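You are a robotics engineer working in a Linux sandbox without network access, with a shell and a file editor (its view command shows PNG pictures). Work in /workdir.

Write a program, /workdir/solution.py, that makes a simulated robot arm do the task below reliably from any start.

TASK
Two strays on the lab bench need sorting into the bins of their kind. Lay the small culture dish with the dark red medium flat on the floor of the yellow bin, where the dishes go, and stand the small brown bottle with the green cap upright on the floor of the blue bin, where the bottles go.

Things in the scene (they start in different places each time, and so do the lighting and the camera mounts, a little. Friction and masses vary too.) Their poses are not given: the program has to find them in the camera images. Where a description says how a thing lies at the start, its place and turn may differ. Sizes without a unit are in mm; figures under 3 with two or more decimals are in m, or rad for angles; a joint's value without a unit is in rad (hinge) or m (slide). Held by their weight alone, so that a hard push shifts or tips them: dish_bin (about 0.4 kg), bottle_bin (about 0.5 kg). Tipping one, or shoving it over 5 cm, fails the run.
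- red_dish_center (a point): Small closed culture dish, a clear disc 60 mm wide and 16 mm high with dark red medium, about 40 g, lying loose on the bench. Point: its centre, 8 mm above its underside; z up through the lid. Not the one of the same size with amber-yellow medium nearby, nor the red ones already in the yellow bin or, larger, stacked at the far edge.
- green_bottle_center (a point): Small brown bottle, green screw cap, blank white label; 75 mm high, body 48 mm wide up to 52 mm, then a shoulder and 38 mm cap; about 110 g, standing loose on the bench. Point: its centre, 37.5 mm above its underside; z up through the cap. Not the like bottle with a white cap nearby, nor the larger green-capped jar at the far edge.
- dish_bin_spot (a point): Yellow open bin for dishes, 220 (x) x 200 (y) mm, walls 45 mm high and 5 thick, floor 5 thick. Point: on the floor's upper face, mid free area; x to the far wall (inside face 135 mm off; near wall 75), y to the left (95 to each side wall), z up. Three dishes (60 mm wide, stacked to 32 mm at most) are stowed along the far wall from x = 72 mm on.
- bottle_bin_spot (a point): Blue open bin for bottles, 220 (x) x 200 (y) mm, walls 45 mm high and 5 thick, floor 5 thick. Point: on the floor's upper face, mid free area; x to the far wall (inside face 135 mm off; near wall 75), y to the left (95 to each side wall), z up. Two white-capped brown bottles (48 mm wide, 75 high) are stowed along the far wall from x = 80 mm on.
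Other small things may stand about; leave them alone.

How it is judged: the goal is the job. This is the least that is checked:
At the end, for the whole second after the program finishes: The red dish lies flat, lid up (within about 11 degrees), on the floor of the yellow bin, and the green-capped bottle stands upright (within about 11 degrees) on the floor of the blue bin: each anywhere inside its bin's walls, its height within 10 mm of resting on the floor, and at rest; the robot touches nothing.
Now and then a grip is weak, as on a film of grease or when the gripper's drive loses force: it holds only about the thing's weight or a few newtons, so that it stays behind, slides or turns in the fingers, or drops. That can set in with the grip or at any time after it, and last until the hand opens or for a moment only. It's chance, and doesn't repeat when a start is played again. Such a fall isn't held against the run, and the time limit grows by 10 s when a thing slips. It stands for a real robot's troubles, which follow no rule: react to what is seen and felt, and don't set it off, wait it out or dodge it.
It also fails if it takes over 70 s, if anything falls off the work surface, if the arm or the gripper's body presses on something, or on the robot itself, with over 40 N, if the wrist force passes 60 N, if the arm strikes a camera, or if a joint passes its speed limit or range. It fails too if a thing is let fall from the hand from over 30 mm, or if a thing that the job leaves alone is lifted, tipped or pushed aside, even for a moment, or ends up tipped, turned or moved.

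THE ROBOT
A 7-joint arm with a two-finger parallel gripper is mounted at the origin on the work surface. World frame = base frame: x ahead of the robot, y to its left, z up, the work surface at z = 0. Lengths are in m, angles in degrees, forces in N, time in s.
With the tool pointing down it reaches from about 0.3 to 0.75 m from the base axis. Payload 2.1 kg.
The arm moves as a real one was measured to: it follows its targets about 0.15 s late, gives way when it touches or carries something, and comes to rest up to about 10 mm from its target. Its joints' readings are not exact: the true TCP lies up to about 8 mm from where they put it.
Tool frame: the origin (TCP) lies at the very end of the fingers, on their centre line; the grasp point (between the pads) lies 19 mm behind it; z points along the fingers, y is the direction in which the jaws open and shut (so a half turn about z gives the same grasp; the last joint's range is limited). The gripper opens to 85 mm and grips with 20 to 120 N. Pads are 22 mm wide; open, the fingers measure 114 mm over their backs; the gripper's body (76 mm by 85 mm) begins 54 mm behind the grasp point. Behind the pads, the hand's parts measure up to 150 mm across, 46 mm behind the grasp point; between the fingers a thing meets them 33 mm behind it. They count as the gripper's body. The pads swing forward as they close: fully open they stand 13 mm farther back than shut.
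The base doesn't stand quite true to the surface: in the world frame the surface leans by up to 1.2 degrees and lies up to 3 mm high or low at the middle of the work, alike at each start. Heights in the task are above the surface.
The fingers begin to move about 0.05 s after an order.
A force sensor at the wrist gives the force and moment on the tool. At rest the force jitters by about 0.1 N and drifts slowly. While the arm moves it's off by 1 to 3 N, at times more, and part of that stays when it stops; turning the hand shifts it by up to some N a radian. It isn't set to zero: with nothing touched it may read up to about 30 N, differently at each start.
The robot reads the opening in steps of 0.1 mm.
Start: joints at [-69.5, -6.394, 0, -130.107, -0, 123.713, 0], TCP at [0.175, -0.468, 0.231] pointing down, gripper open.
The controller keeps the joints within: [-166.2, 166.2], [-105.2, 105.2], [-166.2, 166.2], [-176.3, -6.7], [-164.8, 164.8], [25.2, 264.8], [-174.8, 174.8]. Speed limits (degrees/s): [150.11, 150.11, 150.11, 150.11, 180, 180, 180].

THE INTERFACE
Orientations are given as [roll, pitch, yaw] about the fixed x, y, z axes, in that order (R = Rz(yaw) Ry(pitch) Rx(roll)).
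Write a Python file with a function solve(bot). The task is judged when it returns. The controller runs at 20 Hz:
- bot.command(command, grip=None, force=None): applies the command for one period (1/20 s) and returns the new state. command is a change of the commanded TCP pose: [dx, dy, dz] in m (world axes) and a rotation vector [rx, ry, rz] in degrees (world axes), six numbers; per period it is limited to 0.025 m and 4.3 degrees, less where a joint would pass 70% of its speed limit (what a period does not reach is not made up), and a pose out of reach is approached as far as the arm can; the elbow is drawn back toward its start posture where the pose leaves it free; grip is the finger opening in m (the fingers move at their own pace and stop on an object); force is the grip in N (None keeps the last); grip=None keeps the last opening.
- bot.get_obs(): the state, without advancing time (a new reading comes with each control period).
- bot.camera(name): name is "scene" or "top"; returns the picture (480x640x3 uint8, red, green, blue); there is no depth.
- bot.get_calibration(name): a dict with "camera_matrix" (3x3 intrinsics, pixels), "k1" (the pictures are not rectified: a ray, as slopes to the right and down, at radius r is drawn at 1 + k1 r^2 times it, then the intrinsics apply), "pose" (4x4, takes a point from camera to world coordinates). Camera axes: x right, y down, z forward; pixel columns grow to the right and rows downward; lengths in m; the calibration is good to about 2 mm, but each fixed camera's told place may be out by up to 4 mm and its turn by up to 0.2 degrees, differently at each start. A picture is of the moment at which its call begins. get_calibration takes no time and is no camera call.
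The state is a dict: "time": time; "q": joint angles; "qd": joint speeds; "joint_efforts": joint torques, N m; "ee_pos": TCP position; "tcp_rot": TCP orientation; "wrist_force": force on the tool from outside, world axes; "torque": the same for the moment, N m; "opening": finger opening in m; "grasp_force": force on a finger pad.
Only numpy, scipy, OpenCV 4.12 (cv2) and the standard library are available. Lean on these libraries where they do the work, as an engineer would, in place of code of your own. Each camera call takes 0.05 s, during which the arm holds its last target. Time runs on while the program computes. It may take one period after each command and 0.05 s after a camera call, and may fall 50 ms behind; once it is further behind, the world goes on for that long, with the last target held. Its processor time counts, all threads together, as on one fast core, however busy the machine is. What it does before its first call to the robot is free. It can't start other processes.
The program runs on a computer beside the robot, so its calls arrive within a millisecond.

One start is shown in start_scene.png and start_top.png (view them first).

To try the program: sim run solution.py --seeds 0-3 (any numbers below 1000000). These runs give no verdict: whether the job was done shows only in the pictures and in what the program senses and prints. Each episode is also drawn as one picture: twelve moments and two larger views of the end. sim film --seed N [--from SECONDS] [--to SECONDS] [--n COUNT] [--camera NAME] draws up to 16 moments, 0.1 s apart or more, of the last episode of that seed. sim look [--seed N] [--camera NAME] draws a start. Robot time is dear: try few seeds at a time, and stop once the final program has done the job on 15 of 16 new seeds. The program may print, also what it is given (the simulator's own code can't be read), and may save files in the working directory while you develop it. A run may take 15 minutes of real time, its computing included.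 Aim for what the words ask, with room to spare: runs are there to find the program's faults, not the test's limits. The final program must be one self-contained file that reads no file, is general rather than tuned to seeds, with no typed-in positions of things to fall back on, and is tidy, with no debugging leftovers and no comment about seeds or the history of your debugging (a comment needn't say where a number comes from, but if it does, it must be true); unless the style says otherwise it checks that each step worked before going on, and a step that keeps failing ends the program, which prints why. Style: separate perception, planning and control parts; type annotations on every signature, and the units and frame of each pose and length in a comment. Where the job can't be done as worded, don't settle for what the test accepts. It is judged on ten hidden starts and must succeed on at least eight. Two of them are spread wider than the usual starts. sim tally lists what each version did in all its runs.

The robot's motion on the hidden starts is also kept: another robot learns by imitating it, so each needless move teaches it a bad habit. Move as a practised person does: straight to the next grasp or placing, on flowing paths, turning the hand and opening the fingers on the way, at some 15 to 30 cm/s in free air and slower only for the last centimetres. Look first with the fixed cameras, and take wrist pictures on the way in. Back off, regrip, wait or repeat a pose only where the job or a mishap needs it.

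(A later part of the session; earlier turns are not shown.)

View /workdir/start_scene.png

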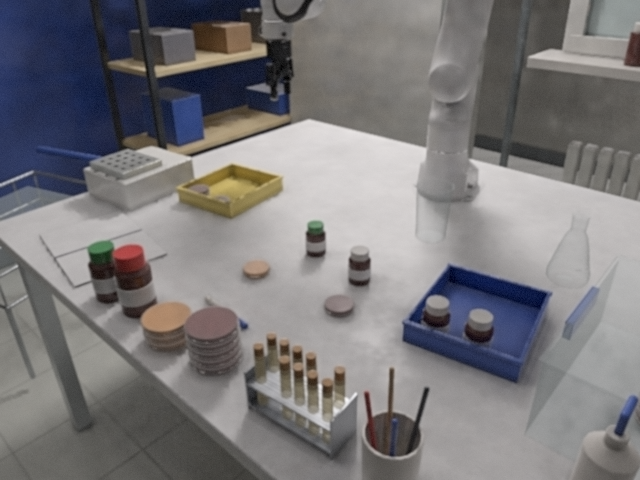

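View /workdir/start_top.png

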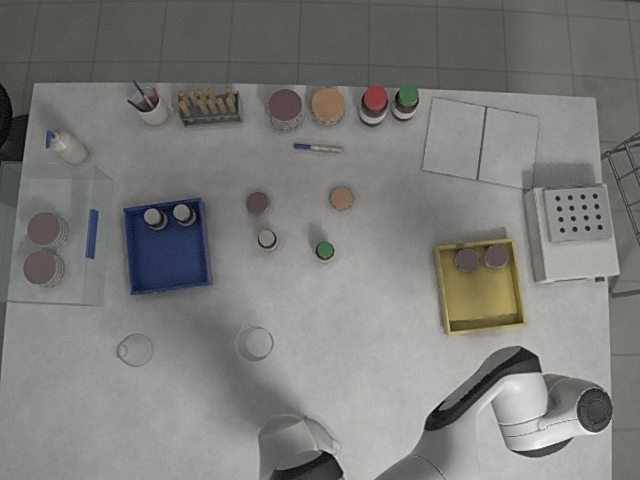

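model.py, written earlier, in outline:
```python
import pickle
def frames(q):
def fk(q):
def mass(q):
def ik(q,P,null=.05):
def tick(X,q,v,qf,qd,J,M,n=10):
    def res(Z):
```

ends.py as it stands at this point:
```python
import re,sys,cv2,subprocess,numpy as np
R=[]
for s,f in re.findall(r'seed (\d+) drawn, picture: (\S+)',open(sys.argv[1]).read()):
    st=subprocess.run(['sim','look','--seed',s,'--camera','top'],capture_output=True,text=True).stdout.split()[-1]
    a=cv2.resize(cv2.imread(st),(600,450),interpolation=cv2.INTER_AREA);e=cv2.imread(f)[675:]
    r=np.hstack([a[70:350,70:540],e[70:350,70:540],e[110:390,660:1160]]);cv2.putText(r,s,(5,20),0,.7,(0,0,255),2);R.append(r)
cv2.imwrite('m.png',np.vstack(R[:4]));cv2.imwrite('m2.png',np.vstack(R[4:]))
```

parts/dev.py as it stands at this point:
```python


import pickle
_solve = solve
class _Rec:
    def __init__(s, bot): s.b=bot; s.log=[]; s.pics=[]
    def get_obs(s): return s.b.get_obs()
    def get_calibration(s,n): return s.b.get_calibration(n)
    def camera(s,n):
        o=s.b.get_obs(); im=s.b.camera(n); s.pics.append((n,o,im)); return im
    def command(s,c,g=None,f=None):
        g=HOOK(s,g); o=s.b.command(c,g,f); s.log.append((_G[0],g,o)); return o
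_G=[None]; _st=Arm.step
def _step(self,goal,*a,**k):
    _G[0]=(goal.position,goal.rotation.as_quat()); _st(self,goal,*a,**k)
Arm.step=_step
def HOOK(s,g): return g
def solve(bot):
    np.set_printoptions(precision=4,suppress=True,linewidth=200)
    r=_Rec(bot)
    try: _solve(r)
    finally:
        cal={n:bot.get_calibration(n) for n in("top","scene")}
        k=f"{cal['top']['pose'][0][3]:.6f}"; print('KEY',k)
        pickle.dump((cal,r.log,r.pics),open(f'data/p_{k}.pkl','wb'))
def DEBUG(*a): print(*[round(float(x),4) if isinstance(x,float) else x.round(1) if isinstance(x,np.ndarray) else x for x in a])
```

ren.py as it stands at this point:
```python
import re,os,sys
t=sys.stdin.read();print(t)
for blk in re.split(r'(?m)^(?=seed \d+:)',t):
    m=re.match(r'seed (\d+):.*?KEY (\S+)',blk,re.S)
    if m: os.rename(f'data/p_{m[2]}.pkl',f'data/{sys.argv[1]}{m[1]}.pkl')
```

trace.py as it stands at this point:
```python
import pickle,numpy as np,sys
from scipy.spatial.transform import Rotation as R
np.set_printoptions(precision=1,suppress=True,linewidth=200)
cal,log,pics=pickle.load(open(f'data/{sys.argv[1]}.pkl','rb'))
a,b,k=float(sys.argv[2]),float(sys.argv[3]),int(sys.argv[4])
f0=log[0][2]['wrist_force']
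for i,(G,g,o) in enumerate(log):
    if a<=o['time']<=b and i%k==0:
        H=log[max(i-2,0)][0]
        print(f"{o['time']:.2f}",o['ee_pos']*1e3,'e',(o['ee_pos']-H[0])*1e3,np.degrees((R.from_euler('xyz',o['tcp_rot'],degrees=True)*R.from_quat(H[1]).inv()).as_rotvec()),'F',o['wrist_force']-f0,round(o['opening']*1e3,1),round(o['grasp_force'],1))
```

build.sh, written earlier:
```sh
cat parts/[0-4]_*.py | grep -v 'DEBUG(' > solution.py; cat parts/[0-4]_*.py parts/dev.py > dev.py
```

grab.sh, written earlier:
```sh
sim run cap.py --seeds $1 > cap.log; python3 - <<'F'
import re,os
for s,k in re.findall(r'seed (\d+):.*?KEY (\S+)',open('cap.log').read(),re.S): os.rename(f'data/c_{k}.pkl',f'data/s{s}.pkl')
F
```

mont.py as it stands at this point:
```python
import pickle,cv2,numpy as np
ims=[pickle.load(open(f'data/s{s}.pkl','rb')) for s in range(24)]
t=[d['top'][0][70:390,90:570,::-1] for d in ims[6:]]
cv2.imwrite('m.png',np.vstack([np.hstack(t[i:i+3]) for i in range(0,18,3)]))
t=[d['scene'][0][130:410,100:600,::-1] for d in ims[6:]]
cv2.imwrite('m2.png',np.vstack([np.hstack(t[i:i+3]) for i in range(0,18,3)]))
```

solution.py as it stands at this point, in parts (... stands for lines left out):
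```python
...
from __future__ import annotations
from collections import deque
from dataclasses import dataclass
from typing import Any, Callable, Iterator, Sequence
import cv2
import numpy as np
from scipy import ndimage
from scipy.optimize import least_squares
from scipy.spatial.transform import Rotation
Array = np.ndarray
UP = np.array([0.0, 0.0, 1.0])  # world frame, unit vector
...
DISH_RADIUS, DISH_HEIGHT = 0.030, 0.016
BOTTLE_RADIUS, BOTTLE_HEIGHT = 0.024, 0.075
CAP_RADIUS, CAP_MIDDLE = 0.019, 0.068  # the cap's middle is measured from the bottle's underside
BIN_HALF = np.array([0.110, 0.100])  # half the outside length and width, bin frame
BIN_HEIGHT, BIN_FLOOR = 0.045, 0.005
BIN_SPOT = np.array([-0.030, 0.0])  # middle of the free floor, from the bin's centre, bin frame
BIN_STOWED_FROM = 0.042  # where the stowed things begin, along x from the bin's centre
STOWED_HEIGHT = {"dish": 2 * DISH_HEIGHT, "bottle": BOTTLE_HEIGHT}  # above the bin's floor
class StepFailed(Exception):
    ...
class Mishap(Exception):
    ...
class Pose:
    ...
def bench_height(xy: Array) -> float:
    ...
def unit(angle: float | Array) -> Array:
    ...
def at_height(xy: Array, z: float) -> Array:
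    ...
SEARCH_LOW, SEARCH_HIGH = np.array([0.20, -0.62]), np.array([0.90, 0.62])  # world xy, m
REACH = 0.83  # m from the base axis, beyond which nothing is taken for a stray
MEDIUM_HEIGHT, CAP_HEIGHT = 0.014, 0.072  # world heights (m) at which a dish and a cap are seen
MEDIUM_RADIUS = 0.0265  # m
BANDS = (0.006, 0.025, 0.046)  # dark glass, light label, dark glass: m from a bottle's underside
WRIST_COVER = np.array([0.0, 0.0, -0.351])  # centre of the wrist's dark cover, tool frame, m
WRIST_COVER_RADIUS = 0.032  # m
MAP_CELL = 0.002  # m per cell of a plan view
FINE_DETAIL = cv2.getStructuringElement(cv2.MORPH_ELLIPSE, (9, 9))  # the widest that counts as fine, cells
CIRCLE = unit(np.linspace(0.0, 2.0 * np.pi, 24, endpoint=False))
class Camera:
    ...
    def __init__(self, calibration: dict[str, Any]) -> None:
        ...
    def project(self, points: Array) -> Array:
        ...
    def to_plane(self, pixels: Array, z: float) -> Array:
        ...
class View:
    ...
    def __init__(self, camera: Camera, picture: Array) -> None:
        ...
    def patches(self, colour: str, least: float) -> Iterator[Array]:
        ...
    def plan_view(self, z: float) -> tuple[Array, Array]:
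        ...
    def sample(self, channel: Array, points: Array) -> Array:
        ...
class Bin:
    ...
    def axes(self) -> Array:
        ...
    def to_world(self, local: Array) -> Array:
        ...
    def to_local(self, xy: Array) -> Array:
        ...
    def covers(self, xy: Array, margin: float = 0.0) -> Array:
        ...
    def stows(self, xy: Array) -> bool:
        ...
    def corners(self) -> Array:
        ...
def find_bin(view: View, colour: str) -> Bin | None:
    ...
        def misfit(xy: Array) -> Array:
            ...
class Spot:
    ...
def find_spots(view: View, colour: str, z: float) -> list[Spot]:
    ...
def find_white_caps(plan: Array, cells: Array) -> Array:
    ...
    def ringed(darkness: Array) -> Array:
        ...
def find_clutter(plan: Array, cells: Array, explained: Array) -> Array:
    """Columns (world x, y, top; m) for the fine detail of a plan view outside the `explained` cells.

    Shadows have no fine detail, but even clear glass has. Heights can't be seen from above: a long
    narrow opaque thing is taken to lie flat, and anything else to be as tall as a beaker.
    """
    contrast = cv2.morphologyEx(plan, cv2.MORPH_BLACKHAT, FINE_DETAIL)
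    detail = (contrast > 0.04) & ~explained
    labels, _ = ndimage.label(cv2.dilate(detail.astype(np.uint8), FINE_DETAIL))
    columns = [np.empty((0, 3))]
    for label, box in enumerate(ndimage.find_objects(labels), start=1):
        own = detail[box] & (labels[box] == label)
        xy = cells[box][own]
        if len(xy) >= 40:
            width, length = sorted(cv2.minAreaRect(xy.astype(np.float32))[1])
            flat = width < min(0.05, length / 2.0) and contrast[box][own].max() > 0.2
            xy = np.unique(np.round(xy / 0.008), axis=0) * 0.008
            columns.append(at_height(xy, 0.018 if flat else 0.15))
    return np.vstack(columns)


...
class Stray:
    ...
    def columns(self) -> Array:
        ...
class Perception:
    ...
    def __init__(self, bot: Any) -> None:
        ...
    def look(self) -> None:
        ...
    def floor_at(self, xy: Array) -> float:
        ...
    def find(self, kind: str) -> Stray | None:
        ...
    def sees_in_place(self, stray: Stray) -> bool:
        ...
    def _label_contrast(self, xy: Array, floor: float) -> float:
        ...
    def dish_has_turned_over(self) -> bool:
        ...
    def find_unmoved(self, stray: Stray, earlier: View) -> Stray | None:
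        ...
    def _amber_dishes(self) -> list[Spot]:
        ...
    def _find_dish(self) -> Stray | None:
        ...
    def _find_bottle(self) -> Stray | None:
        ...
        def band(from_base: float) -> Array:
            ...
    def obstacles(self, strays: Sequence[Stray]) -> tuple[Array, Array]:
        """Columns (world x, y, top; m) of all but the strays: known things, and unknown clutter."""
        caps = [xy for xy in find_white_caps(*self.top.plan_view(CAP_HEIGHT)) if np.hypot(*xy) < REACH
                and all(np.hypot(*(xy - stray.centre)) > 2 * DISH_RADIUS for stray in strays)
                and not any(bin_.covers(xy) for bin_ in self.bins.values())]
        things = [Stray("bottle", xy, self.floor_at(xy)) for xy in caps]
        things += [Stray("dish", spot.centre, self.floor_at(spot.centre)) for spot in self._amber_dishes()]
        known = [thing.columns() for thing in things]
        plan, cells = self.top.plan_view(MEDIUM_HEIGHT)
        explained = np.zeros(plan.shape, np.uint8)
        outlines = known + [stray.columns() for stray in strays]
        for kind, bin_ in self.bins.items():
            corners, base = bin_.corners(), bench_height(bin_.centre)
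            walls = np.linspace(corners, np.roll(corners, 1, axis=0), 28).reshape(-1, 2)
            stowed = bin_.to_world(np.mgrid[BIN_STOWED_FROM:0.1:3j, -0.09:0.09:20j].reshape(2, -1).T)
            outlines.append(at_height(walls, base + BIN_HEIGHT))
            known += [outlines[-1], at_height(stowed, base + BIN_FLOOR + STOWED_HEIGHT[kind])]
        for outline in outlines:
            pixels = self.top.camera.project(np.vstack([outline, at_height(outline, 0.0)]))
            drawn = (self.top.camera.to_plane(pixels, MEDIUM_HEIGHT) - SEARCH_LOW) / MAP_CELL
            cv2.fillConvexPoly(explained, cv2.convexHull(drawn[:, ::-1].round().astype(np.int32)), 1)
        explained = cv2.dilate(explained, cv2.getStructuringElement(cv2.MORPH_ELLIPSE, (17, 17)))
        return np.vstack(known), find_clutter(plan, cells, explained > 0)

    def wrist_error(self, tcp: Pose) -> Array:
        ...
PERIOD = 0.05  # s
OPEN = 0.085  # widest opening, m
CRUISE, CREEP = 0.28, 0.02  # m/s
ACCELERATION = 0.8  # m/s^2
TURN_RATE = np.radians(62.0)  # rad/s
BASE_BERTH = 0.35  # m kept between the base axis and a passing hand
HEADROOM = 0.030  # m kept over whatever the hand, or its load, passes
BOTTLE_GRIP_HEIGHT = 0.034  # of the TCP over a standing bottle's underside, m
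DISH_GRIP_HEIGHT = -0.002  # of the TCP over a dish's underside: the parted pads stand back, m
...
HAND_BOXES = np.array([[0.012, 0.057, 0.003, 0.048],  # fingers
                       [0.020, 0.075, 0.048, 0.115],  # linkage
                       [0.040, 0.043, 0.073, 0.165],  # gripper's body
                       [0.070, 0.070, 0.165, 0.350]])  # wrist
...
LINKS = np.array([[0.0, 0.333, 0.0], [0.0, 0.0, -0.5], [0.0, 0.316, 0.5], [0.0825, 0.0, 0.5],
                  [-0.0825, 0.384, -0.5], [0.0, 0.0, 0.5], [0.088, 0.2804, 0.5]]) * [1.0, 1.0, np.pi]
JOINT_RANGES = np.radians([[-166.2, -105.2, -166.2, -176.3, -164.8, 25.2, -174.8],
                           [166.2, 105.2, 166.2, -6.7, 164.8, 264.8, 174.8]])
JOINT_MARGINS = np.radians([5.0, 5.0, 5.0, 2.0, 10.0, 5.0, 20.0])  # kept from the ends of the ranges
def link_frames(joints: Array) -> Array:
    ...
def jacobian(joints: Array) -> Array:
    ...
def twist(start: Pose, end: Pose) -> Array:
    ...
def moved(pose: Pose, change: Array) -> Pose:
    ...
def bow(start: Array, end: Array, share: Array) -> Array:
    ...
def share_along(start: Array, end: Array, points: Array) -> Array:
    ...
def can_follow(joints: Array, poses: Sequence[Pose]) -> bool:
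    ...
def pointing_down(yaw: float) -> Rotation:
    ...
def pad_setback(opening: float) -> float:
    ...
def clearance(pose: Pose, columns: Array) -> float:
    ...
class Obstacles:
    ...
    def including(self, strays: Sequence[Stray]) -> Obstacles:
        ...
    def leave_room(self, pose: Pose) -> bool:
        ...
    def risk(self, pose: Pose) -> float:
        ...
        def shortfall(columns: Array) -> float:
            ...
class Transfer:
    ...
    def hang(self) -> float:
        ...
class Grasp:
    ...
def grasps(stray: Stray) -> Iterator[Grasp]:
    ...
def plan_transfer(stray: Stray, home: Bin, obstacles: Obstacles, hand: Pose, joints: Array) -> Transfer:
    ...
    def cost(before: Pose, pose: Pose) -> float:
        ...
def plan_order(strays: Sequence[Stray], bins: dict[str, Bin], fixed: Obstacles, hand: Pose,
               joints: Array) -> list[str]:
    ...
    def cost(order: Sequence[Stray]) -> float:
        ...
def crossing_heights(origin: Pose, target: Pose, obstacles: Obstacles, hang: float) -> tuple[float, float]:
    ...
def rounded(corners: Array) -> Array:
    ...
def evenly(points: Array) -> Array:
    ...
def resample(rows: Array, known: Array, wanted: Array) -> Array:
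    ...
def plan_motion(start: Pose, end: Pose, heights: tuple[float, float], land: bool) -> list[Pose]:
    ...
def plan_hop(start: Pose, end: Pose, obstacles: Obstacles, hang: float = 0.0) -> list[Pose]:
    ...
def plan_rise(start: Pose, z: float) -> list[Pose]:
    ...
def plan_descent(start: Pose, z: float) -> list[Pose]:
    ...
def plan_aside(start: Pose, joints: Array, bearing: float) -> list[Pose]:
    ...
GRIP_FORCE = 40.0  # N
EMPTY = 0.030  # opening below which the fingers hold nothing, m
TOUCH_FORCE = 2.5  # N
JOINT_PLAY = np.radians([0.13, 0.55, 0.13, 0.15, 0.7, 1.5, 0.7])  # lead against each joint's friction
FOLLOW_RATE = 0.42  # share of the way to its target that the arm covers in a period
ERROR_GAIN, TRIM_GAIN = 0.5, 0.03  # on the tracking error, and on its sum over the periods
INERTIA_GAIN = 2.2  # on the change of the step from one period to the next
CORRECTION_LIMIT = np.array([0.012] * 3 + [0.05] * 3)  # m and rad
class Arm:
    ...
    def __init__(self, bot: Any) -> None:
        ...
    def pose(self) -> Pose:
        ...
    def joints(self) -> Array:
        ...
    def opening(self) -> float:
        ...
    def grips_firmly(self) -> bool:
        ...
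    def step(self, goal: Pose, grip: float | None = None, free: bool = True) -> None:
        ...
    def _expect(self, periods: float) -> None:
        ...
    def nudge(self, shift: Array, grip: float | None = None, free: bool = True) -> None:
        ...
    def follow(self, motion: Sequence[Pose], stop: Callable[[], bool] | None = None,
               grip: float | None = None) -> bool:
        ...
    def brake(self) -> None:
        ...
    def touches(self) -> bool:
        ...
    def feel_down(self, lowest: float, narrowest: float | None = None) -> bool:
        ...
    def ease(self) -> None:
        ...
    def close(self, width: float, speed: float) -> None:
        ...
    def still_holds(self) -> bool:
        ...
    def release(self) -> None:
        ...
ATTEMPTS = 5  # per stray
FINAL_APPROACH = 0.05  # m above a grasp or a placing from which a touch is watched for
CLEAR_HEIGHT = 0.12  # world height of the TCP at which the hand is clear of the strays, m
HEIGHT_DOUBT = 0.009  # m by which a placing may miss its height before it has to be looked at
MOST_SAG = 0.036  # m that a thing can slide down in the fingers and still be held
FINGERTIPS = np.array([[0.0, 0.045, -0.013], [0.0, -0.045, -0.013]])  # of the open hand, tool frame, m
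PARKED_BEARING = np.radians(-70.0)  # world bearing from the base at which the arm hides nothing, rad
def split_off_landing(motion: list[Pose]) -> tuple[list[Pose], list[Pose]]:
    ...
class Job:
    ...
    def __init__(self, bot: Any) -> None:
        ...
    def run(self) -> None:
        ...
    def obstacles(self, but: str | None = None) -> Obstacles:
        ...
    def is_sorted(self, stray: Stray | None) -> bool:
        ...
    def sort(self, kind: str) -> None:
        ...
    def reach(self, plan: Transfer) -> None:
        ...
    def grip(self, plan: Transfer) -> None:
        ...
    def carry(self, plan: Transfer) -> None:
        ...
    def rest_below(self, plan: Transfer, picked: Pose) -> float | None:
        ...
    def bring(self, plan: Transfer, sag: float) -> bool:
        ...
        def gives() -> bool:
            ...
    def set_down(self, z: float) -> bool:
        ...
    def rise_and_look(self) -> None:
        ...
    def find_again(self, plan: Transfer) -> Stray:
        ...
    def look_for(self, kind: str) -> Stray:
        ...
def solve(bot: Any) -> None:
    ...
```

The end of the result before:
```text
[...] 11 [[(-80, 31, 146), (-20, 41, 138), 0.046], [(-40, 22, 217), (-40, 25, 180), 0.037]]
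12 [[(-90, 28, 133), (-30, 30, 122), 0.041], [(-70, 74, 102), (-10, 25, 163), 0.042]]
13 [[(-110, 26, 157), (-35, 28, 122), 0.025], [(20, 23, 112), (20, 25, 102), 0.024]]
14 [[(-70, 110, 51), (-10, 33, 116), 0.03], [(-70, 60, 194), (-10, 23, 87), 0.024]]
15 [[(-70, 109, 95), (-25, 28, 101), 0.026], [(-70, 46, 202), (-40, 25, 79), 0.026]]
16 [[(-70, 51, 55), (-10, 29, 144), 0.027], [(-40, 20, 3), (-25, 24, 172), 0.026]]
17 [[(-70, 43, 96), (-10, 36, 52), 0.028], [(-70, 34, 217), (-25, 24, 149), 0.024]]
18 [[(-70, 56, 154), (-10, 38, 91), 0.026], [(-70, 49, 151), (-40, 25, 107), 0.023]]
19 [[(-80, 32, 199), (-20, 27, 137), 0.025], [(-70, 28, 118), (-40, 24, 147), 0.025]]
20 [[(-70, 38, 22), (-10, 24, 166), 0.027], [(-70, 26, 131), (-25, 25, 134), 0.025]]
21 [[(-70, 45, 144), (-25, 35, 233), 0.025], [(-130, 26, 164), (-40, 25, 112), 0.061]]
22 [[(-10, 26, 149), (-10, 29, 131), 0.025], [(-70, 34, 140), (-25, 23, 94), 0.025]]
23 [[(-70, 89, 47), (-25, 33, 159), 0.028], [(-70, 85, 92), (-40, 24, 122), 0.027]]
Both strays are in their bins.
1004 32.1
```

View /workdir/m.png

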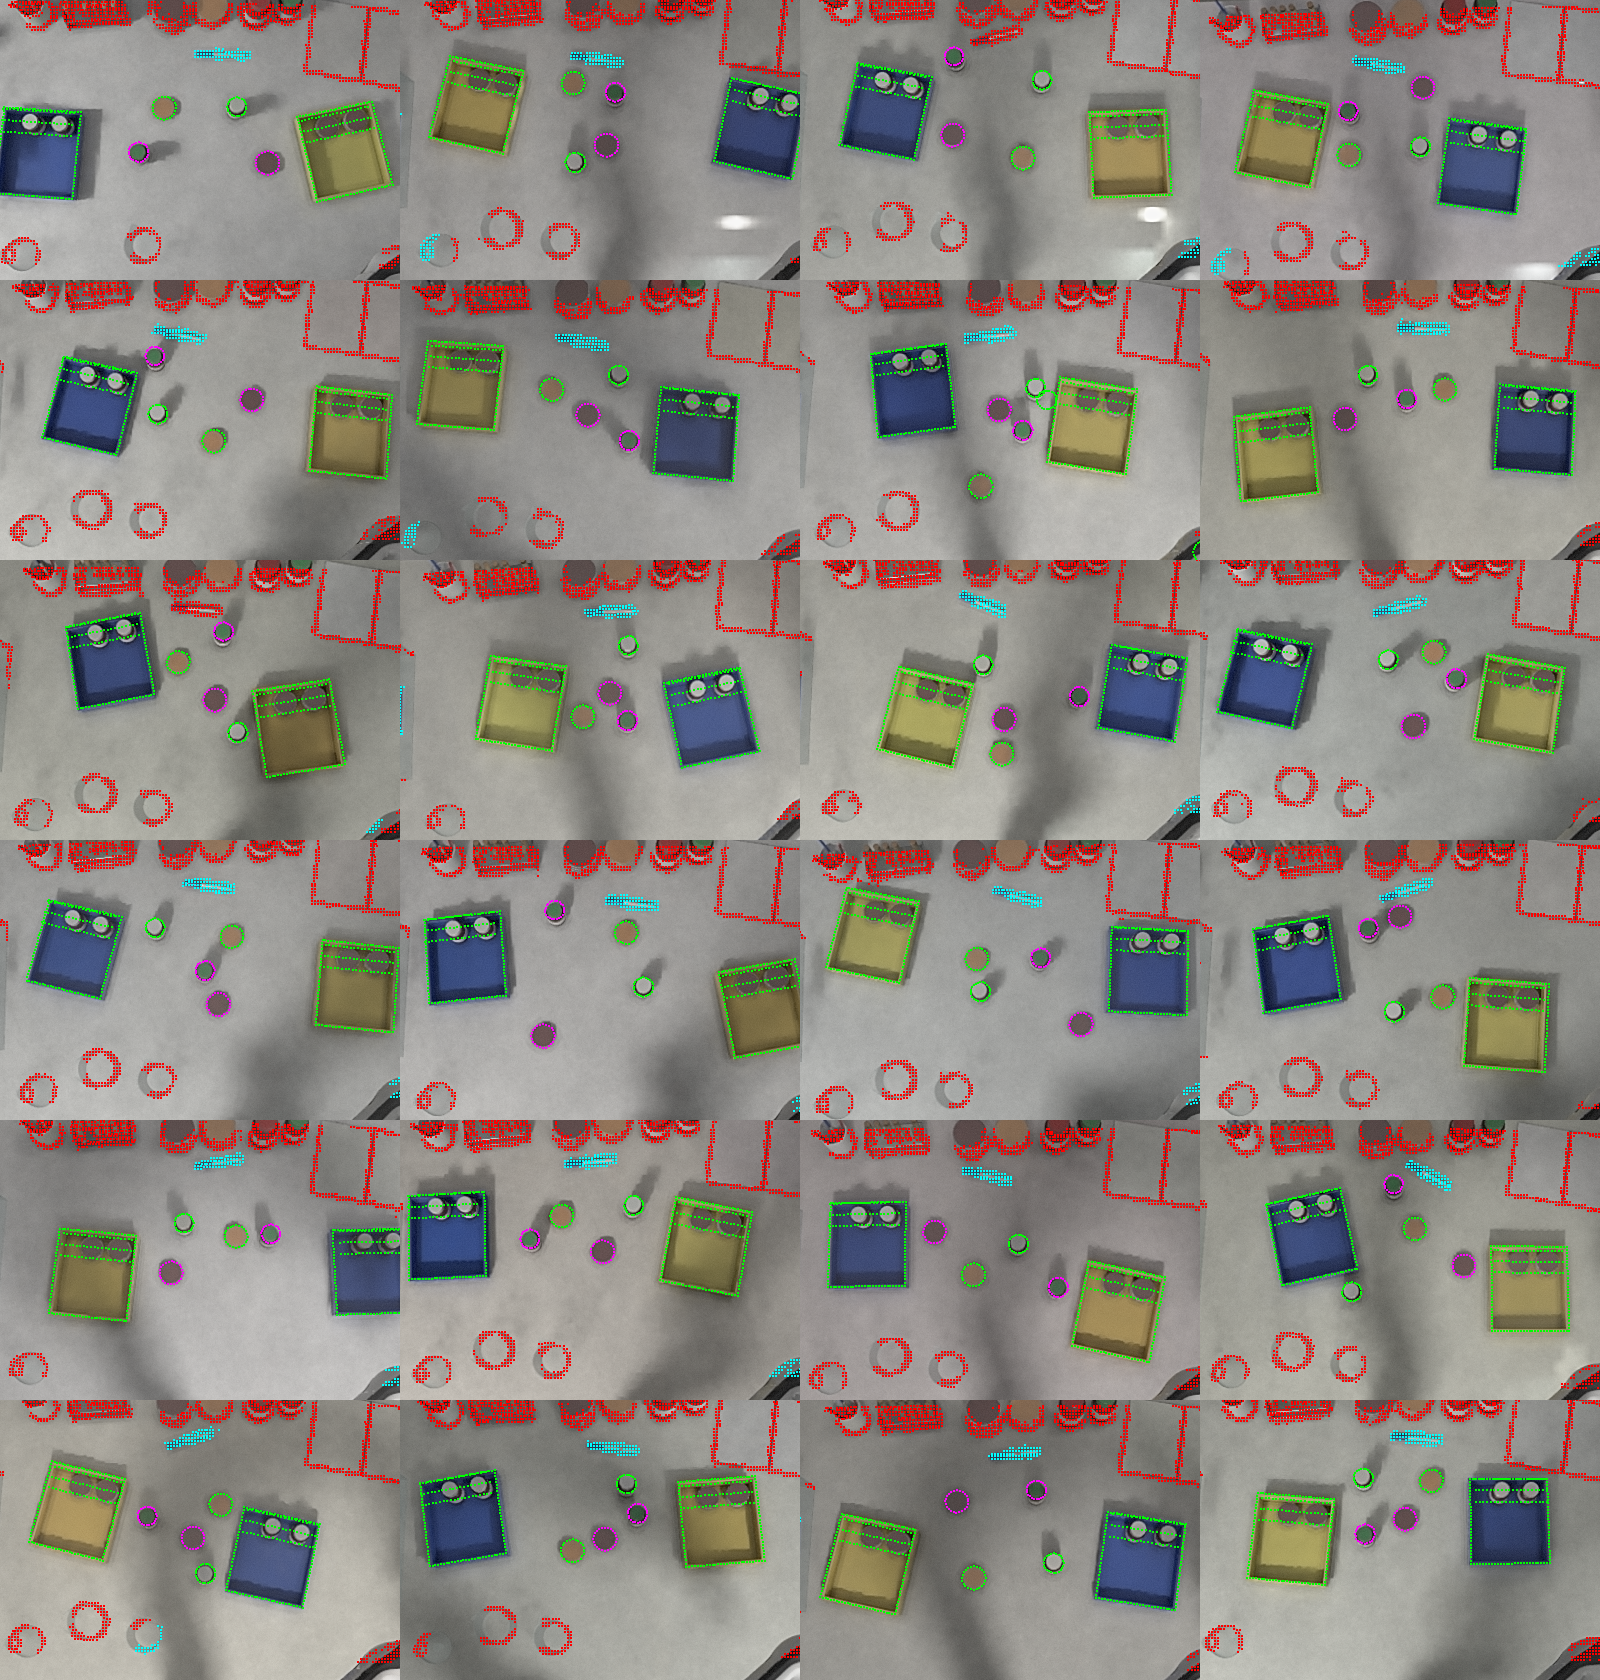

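```bash
cd /workdir; sed -i 's/and not any(bin_.covers(xy) for/and not any(bin_.covers(xy, 0.02) for/; s/flat = width < min(0.05, length \/ 2.0) and/flat = width < 0.05 and length > 0.11 and/' parts/1_perc.py; sh build.sh
python3 - <<'E'
from model import *
class B:
    def __init__(s,d):s.d=d
    def camera(s,n):return s.d[n][0]
    def get_calibration(s,n):return s.d['cal'][n]
for s,c,f,t in((12,(.5495,.17),.006,1.396),(14,(.644,.2237),.006,1.675),(14,(.558,.3647),.0124,3.21)):
    P=Perception(B(pickle.load(open(f'data/s{s}.pkl','rb'))));O=Obstacles(*P.obstacles([P.find(k) for k in P.bins]))
    p=plan_transfer(Stray('bottle',np.array(c),f,t),P.bins['bottle'],O,fk(Q0),Q0)
    print([(x.rotation.as_euler('xyz',degrees=True).round(),round(clearance(x,O.known),3)) for x in(p.grasp,p.place)])
E
sim run solution.py --seeds 1002,1004 | grep -v printed; sim run solution.py --seeds 2000-2007 | tee f1.log | grep -v 'printed\|drawn'; python3 ends.py f1.log
```

View /workdir/m.png

View /workdir/m2.png

```text
[(array([-180.,    0., -100.]), 0.057), (array([-180.,    0.,  -11.]), 0.032)]
[(array([-180.,    0.,  -84.]), 0.021), (array([-180.,    0.,    6.]), 0.032)]
[(array([-180.,    0.,    4.]), 0.031), (array([-180.,    0.,    6.]), 0.032)]
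seed 1002: ran (19.37 s, 0.17 s of it while the program computed)
  peaks (forces smoothed over 0.04 s; joint_speed as a share of its limit): {'wrist_N': 12.97, 'joint_speed': 0.4}
    The dish: it slipped out of the fingers.
    Both strays are in their bins.
seed 1004: ran (14.64 s, 0.24 s of it while the program computed)
  peaks (forces smoothed over 0.04 s; joint_speed as a share of its limit): {'wrist_N': 16.7, 'joint_speed': 0.25}
    Both strays are in their bins.
seed 1002 drawn, picture: /workdir/pics/film_66_1002.png
seed 1004 drawn, picture: /workdir/pics/film_66_1004.png
2 run
seed 2000: ran (16.43 s, 0.28 s of it while the program computed)
  peaks (forces smoothed over 0.04 s; joint_speed as a share of its limit): {'wrist_N': 11.85, 'joint_speed': 0.24}
    Both strays are in their bins.
seed 2001: ran (16.34 s, 0.29 s of it while the program computed)
  peaks (forces smoothed over 0.04 s; joint_speed as a share of its limit): {'wrist_N': 18.41, 'joint_speed': 0.39}
    Both strays are in their bins.
seed 2002: ran (15.92 s, 0.28 s of it while the program computed)
  peaks (forces smoothed over 0.04 s; joint_speed as a share of its limit): {'wrist_N': 25.08, 'joint_speed': 0.46}
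    Both strays are in their bins.
seed 2003: ran (15.47 s, 0.28 s of it while the program computed)
  peaks (forces smoothed over 0.04 s; joint_speed as a share of its limit): {'wrist_N': 10.19, 'joint_speed': 0.47}
    Both strays are in their bins.
seed 2004: ran (16.28 s, 0.28 s of it while the program computed)
  peaks (forces smoothed over 0.04 s; joint_speed as a share of its limit): {'wrist_N': 18.02, 'joint_speed': 0.35}
    Both strays are in their bins.
seed 2005: ran (15.58 s, 0.28 s of it while the program computed)
  peaks (forces smoothed over 0.04 s; joint_speed as a share of its limit): {'wrist_N': 12.86, 'joint_speed': 0.37}
    Both strays are in their bins.
seed 2006: ran (15.11 s, 0.26 s of it while the program computed)
  peaks (forces smoothed over 0.04 s; joint_speed as a share of its limit): {'wrist_N': 13.89, 'joint_speed': 0.23}
    Both strays are in their bins.
seed 2007: ran (15.13 s, 0.23 s of it while the program computed)
  peaks (forces smoothed over 0.04 s; joint_speed as a share of its limit): {'wrist_N': 19.96, 'joint_speed': 0.26}
    Both strays are in their bins.
8 run
```

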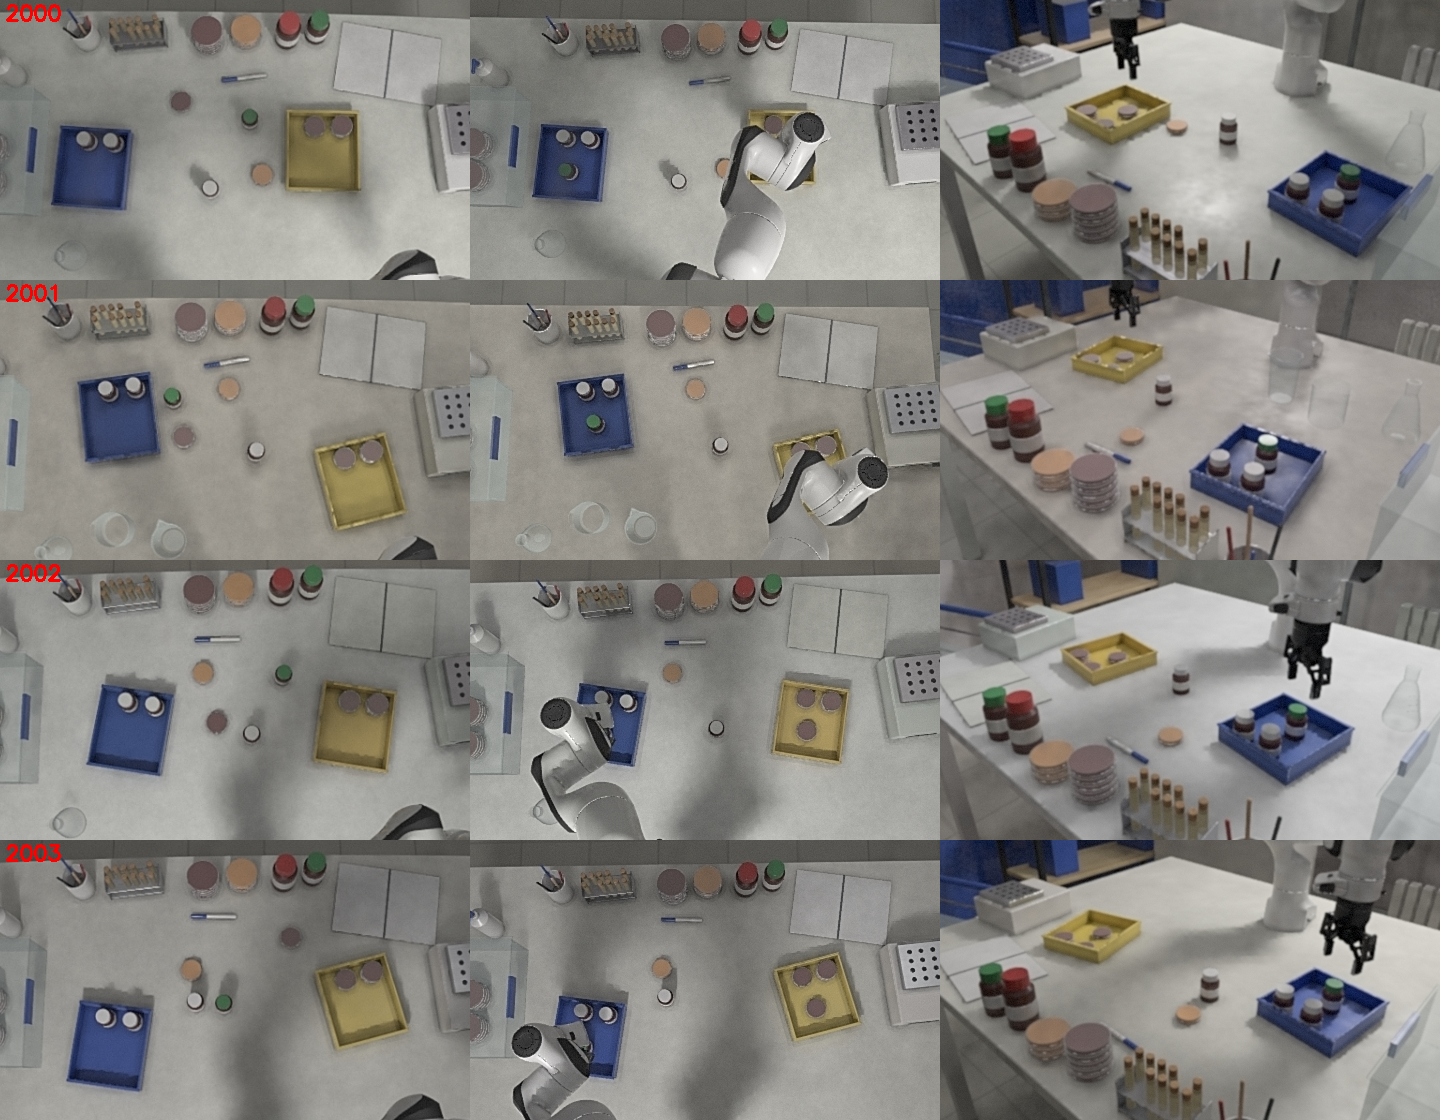

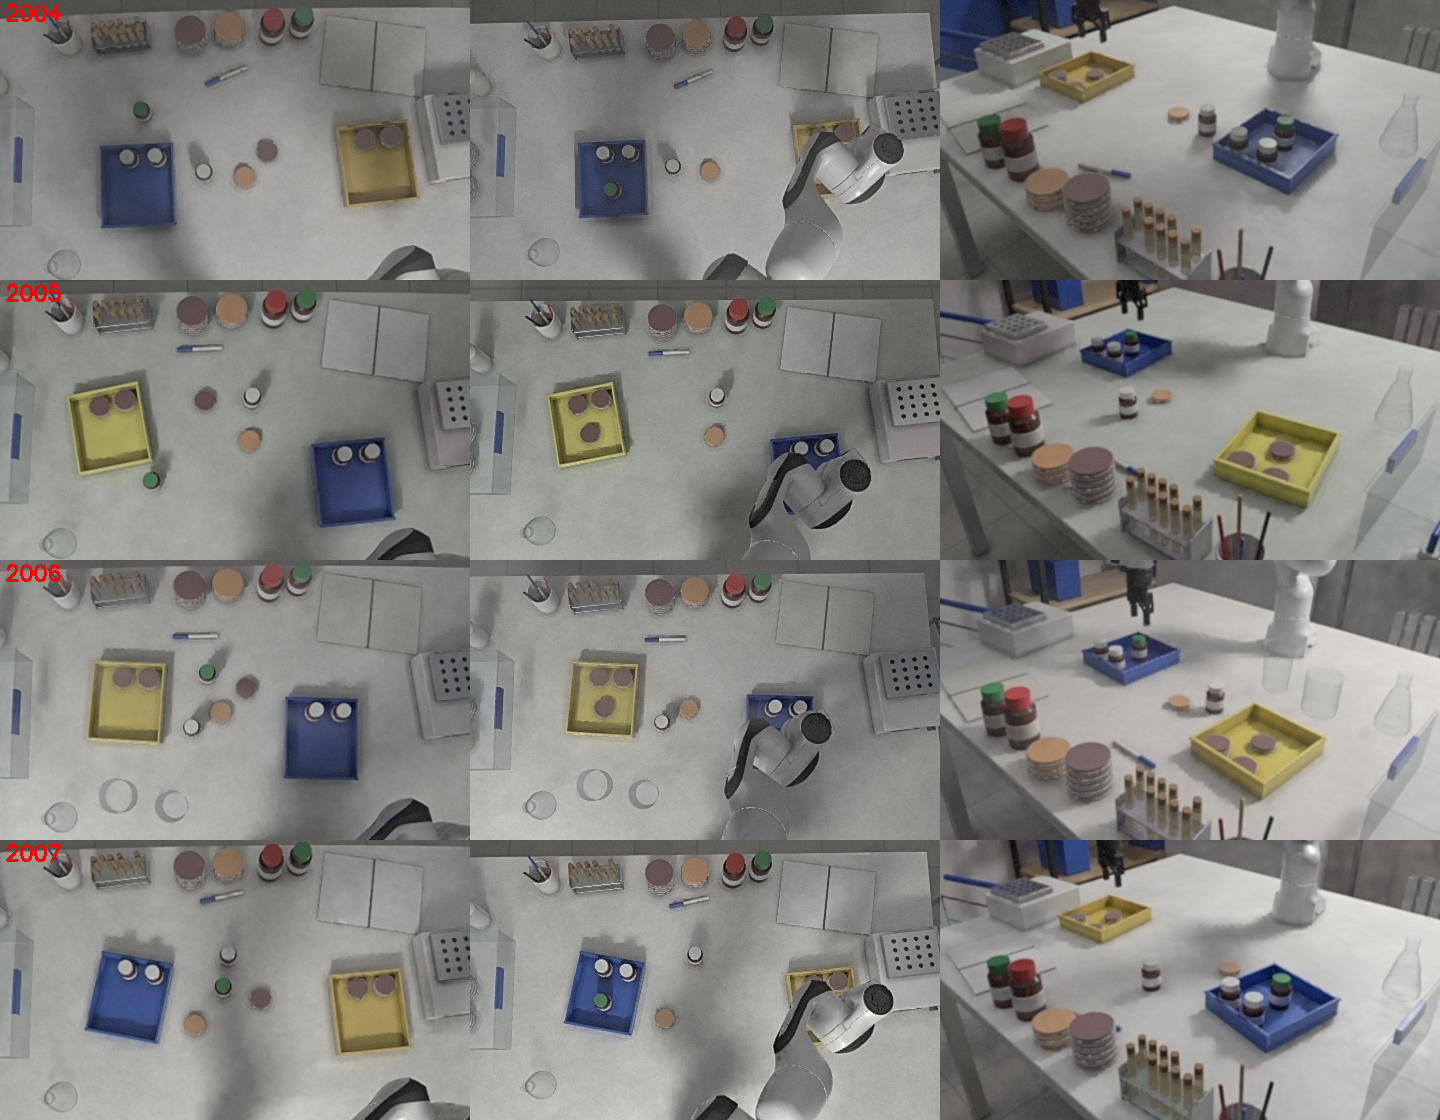

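```bash
cd /workdir; sim run dev.py --seeds 1002 | python3 ren.py r | cut -c1-170; python3 trace.py r1002 3.0 5 1; sh grab.sh 2001
python3 - <<'E'
from model import *
class B:
    def __init__(s,d):s.d=d
    def camera(s,n):return s.d[n][0]
    def get_calibration(s,n):return s.d['cal'][n]
P=Perception(B(pickle.load(open(f'data/s2001.pkl','rb'))));print(*find_spots(P.top,'red',.014),sep='\n')
for s,c,f,t in((12,(.5495,.17),.006,1.396),(14,(.558,.3647),.0124,3.21)):
    P=Perception(B(pickle.load(open(f'data/s{s}.pkl','rb'))));O=Obstacles(*P.obstacles([P.find(k) for k in P.bins]));h=P.bins['bottle'];spot=h.to_world(BIN_SPOT)
    for g in grasps(Stray('bottle',np.array(c),f,t)):
        if g.righting is None:continue
        pl=[Pose(at_height(spot,.0124)+T.apply(g.pose.position-g.foot),T*g.pose.rotation) for T in Rotation.from_rotvec(np.outer(np.radians(np.arange(0,360,15)),UP))*g.righting]
        print(s,round(clearance(g.pose,O.known),3),round(O.risk(g.pose),1),can_follow(Q0,[fk(Q0),g.pose]),[(round(clearance(p,O.known)*1e3),int(can_follow(Q0,[fk(Q0),g.pose,p]))) for p in pl if clearance(p,O.known)>-.004])
E
```

```text
seed 1002: ran (15.36 s, 0.26 s of it while the program computed)
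  peaks (forces smoothed over 0.04 s; joint_speed as a share of its limit): {'wrist_N': 7.18, 'joint_speed': 0.41}
  printed:
    PLAN 0.2417 Stray(kind='dish', centre=array([ 0.691 , -0.1078]), floor=0.0032145041875078833, tipped=None) [-180.    0.  -70.] [-180.    0.  -25.] 0.0882 0.0238
    err [-1.5 -7.3  0. ] None
    TOUCH 0.6934 -0.1025 0.0026 0.064
    GRIP dish miss [ 4.1 -1.9 -2.2] 0.0585 43.1608
    PLACE 0.5211 -0.3363 -0.0015 True
    PLAN 6.9083 Stray(kind='bottle', centre=array([0.6507, 0.047 ]), floor=0.004574070993103477, tipped=None) [-180.    0.  -20.] [-180.    0.  -20.] 0.0959 0.0414
    err [ 0.2 -8.7  0. ] None
    GRIP bottle miss [ 0.3 -1.7 -1.2] 0.0466 41.1413
    PLACE 0.3968 0.369 0.0014 True
    Both strays are in their bins.
    KEY 0.322023
seed 1002 drawn, picture: /workdir/pics/film_75_1002.png
1 run

3.01 [ 672.3 -111.4   49.2] e [-9.7  2.6 -5.4] [0.6 0.7 0. ] F [ 0.5  0.8 -0.4] 85.0 0.0
3.06 [ 676.9 -109.5   43.5] e [-9.9  0.8 -4.4] [ 0.5  0.7 -0. ] F [ 0.3 -0.2 -0.6] 85.0 0.0
3.11 [ 680.6 -107.9   38.3] e [-9.3 -0.9 -2.9] [ 0.5  0.7 -0.1] F [ 0.8 -0.2 -0.5] 85.0 0.0
3.16 [ 683.8 -106.5   34. ] e [-7.8 -2.3 -0.9] [ 0.4  0.7 -0.1] F [ 0.4  0.1 -0.5] 85.0 0.0
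3.21 [ 686.8 -105.2   30.4] e [-5.3 -2.8  1.2] [ 0.3  0.7 -0.1] F [-0.2 -0.2 -0.2] 85.0 0.0
3.26 [ 690.3 -103.7   27.5] e [-2.  -2.7  3. ] [ 0.2  0.5 -0.1] F [ 0.5 -0.3 -0.5] 85.0 0.0
3.31 [ 693.2 -102.4   24.3] e [ 0.7 -1.9  4. ] [ 0.1  0.2 -0.1] F [0.2 0.4 0.5] 85.0 0.0
3.36 [ 694.5 -101.3   20.3] e [ 2.  -0.8  3.6] [ 0.   0.2 -0. ] F [0.3 0.8 0.7] 85.0 0.0
3.41 [ 694.5 -100.5   15.8] e [2.1 0.  2.2] [-0.1  0.2  0. ] F [ 0.5  1.  -0.2] 85.0 0.0
3.46 [ 693.8 -100.2   11.1] e [1.4 0.3 0.1] [-0.2  0.3  0. ] F [-0.1  1.   0.4] 85.0 0.0
3.51 [ 693.2 -100.6    7. ] e [ 0.7 -0.1 -1.7] [-0.2  0.4  0.1] F [-0.5  0.4 -0.1] 85.0 0.0
3.56 [ 692.7 -101.5    3.7] e [ 0.3 -1.1 -3. ] [-0.4  0.4  0. ] F [-0.4  0.5 -0.5] 85.0 0.0
3.61 [ 692.7 -102.7    1.7] e [ 0.3 -2.2 -3.3] [-0.5  0.4 -0. ] F [-0.6  0.1 -0.8] 85.0 0.0
3.66 [ 693.  -103.7    0.8] e [ 0.5 -3.2 -2.8] [-0.5  0.3 -0.1] F [-0.3 -0.1 -0. ] 85.0 0.0
3.71 [ 693.4 -104.3    0.7] e [ 0.9 -3.8 -1.6] [-0.6  0.2 -0.1] F [-0.1 -0.2 -0. ] 85.0 0.0
3.76 [ 693.8 -104.3    0.9] e [ 1.3 -3.8 -0.3] [-0.7  0.2 -0.1] F [-0.3 -0.3  0.2] 82.2 0.0
3.81 [ 694.1 -103.8    1.1] e [ 1.6 -3.4  0.3] [-0.7  0.2 -0.1] F [-0.   0.   0.2] 79.1 0.0
3.86 [ 694.1 -103.     0.9] e [ 1.7 -2.5  0.5] [-0.6  0.2 -0.1] F [0.  0.3 0.3] 76.2 0.0
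3.91 [ 694.  -102.2    0.4] e [ 1.5 -1.8  0.4] [-0.6  0.2 -0.2] F [0.  0.4 0.2] 73.2 0.0
3.96 [ 693.7 -101.9   -0.5] e [ 1.2 -1.4 -0.2] [-0.6  0.3 -0.2] F [-0.5  0.1 -0. ] 70.1 0.0
4.01 [ 693.5 -101.8   -1.6] e [ 1.  -1.3 -0.8] [-0.6  0.3 -0.3] F [-0.3 -0.2  0. ] 67.2 0.0
4.06 [ 693.4 -102.1   -2.5] e [ 0.9 -1.6 -1.3] [-0.6  0.3 -0.4] F [-0.1 -0.1 -0.1] 64.1 0.0
4.11 [ 693.4 -102.5   -3.4] e [ 0.9 -2.  -1.8] [-0.6  0.3 -0.5] F [-3.   2.7  8.2] 64.0 5.2
4.16 [ 693.6 -102.4   -3.3] e [ 1.1 -2.  -0.8] [-0.6  0.3 -0.6] F [-1.8  1.2  4.6] 64.0 2.6
4.21 [ 695.1 -101.9   -2.4] e [ 2.7 -1.4  1.2] [-0.5  0.  -0.7] F [0.9 0.2 0. ] 61.6 0.0
4.26 [ 695.9 -102.1   -1.5] e [ 3.5 -1.6 -0.4] [-0.5 -0.1 -0.7] F [ 0.7 -0.4  1.3] 58.5 43.2
4.31 [ 696.6 -102.4   -1. ] e [ 4.1 -1.9  0.1] [-0.6 -0.1 -0.8] F [-0.   0.1  0.2] 58.5 43.2
4.36 [ 696.3 -102.8   -1.4] e [ 3.8 -2.3 -0.3] [-0.6 -0.1 -0.8] F [-0.   0.2 -0.3] 58.5 43.2
4.41 [ 696.  -103.2   -1.8] e [ 3.5 -2.7 -0.7] [-0.7 -0.1 -0.8] F [0.1 0.9 2.8] 58.5 45.0
4.46 [ 696.4 -103.    -1.5] e [ 3.9 -2.5 -1.4] [-0.6 -0.1 -0.8] F [-0.4 -0.3 -1.1] 58.5 43.3
4.51 [ 697.7 -102.9   -0.1] e [ 5.2 -2.4 -3.1] [-0.6 -0.2 -0.7] F [-0.4  0.  -1.7] 58.5 43.3
4.56 [ 700.  -102.8    3.5] e [ 7.5 -2.3 -4.5] [-0.6 -0.6 -0.7] F [-0.4  0.1 -1.8] 58.5 43.3
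4.61 [ 701.3 -102.8    8.9] e [ 8.8 -2.3 -6. ] [-0.5 -0.7 -0.7] F [-0.2 -0.5 -1.3] 58.5 43.3
4.66 [ 700.3 -102.8   16.1] e [ 7.8 -2.3 -7.8] [-0.4 -0.4 -0.7] F [-0.7  0.8 -1.1] 58.5 43.3
4.71 [ 698.9 -103.    25.4] e [ 6.5 -2.6 -9.5] [-0.3 -0.1 -0.8] F [-1.6  0.8 -0.2] 58.5 43.3
4.76 [ 697.9 -103.9   36.4] e [  5.9  -2.8 -10. ] [-0.3  0.2 -0.7] F [0.7 0.1 0.3] 58.5 43.3
4.81 [ 696.6 -106.1   47.5] e [ 6.6 -2.2 -8.2] [-0.4  0.3 -0.5] F [0.8 1.2 0.7] 58.5 43.3
4.86 [ 694.4 -110.1   57.6] e [ 7.8 -1.3 -5.7] [-0.5  0.4 -0.3] F [ 1.5  1.7 -0. ] 58.5 43.3
4.91 [ 690.8 -115.9   65.9] e [ 9.4 -0.  -3.4] [-0.7  0.5 -0.5] F [2.  1.9 0.2] 58.5 43.3
4.96 [ 686.  -124.4   72.2] e [11.4  1.2 -1.5] [-1.   0.4 -0.9] F [1.3 0.9 1. ] 58.5 43.2
Spot(centre=array([0.65479762, 0.29593837]), minor=np.float64(0.008445996661123941), major=np.float64(0.022375078358047806), heading=np.float64(2.3043827773847143), strength=0.12297242879867554)
Spot(centre=array([0.53690433, 0.09108124]), minor=np.float64(0.026337451166856752), major=np.float64(0.02712673133877086), heading=np.float64(1.2326294098366972), strength=0.11592500656843185)
Spot(centre=array([ 0.49521218, -0.43190706]), minor=np.float64(0.026031052024201726), major=np.float64(0.02778035064435965), heading=np.float64(2.169527302409073), strength=0.09754301607608795)
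Spot(centre=array([ 0.47607445, -0.35511917]), minor=np.float64(0.02531103376896692), major=np.float64(0.025907064492870956), heading=np.float64(2.299142035805073), strength=0.0966591089963913)
12 0.007 9.0 True [(-2, 0), (2, 1), (3, 1), (1, 1), (1, 1), (0, 1), (3, 1), (0, 0), (0, 1), (0, 1), (2, 1), (3, 1)]
12 -0.011 31.2 True [(-2, 0), (4, 1), (9, 1), (9, 1), (12, 1), (12, 1), (15, 1), (12, 1), (12, 1), (9, 1), (9, 1), (3, 1)]
12 -0.031 70.2 True [(-3, 1), (-2, 0), (3, 1), (11, 1), (16, 1), (19, 1), (24, 1), (27, 1), (23, 1), (18, 1), (16, 1), (9, 1), (2, 1)]
12 0.007 9.0 True [(-2, 0), (2, 0), (3, 0), (1, 0), (1, 0), (0, 0), (3, 0), (0, 0), (0, 0), (0, 0), (2, 0), (3, 1)]
12 -0.011 31.2 False [(-2, 0), (4, 0), (9, 0), (9, 0), (12, 0), (12, 0), (15, 0), (12, 0), (12, 0), (9, 0), (9, 0), (3, 0)]
12 -0.031 70.2 False [(-3, 0), (-2, 0), (3, 0), (11, 0), (16, 0), (19, 0), (24, 0), (27, 0), (23, 0), (18, 0), (16, 0), (9, 0), (2, 0)]
14 0.016 3.0 False [(3, 0), (2, 0), (0, 0), (0, 0), (0, 0), (3, 0), (0, 0), (0, 0), (1, 0), (2, 0), (2, 0), (-2, 0)]
14 0.005 11.1 False [(3, 0), (9, 0), (9, 0), (11, 0), (12, 0), (14, 0), (12, 0), (12, 0), (9, 0), (9, 0), (4, 0), (-2, 0)]
14 -0.007 25.7 False [(-4, 0), (1, 0), (9, 0), (16, 0), (18, 0), (23, 0), (27, 0), (25, 0), (20, 0), (16, 0), (11, 0), (4, 0), (-2, 0)]
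14 0.016 3.0 False [(3, 0), (2, 0), (0, 0), (0, 0), (0, 0), (3, 0), (0, 0), (0, 0), (1, 0), (2, 0), (2, 0), (-2, 0)]
14 0.005 11.1 False [(3, 0), (9, 0), (9, 0), (11, 0), (12, 0), (14, 0), (12, 0), (12, 0), (9, 0), (9, 0), (4, 0), (-2, 0)]
14 -0.007 25.7 False [(-4, 0), (1, 0), (9, 0), (16, 0), (18, 0), (23, 0), (27, 0), (25, 0), (20, 0), (16, 0), (11, 0), (4, 0), (-2, 0)]
```

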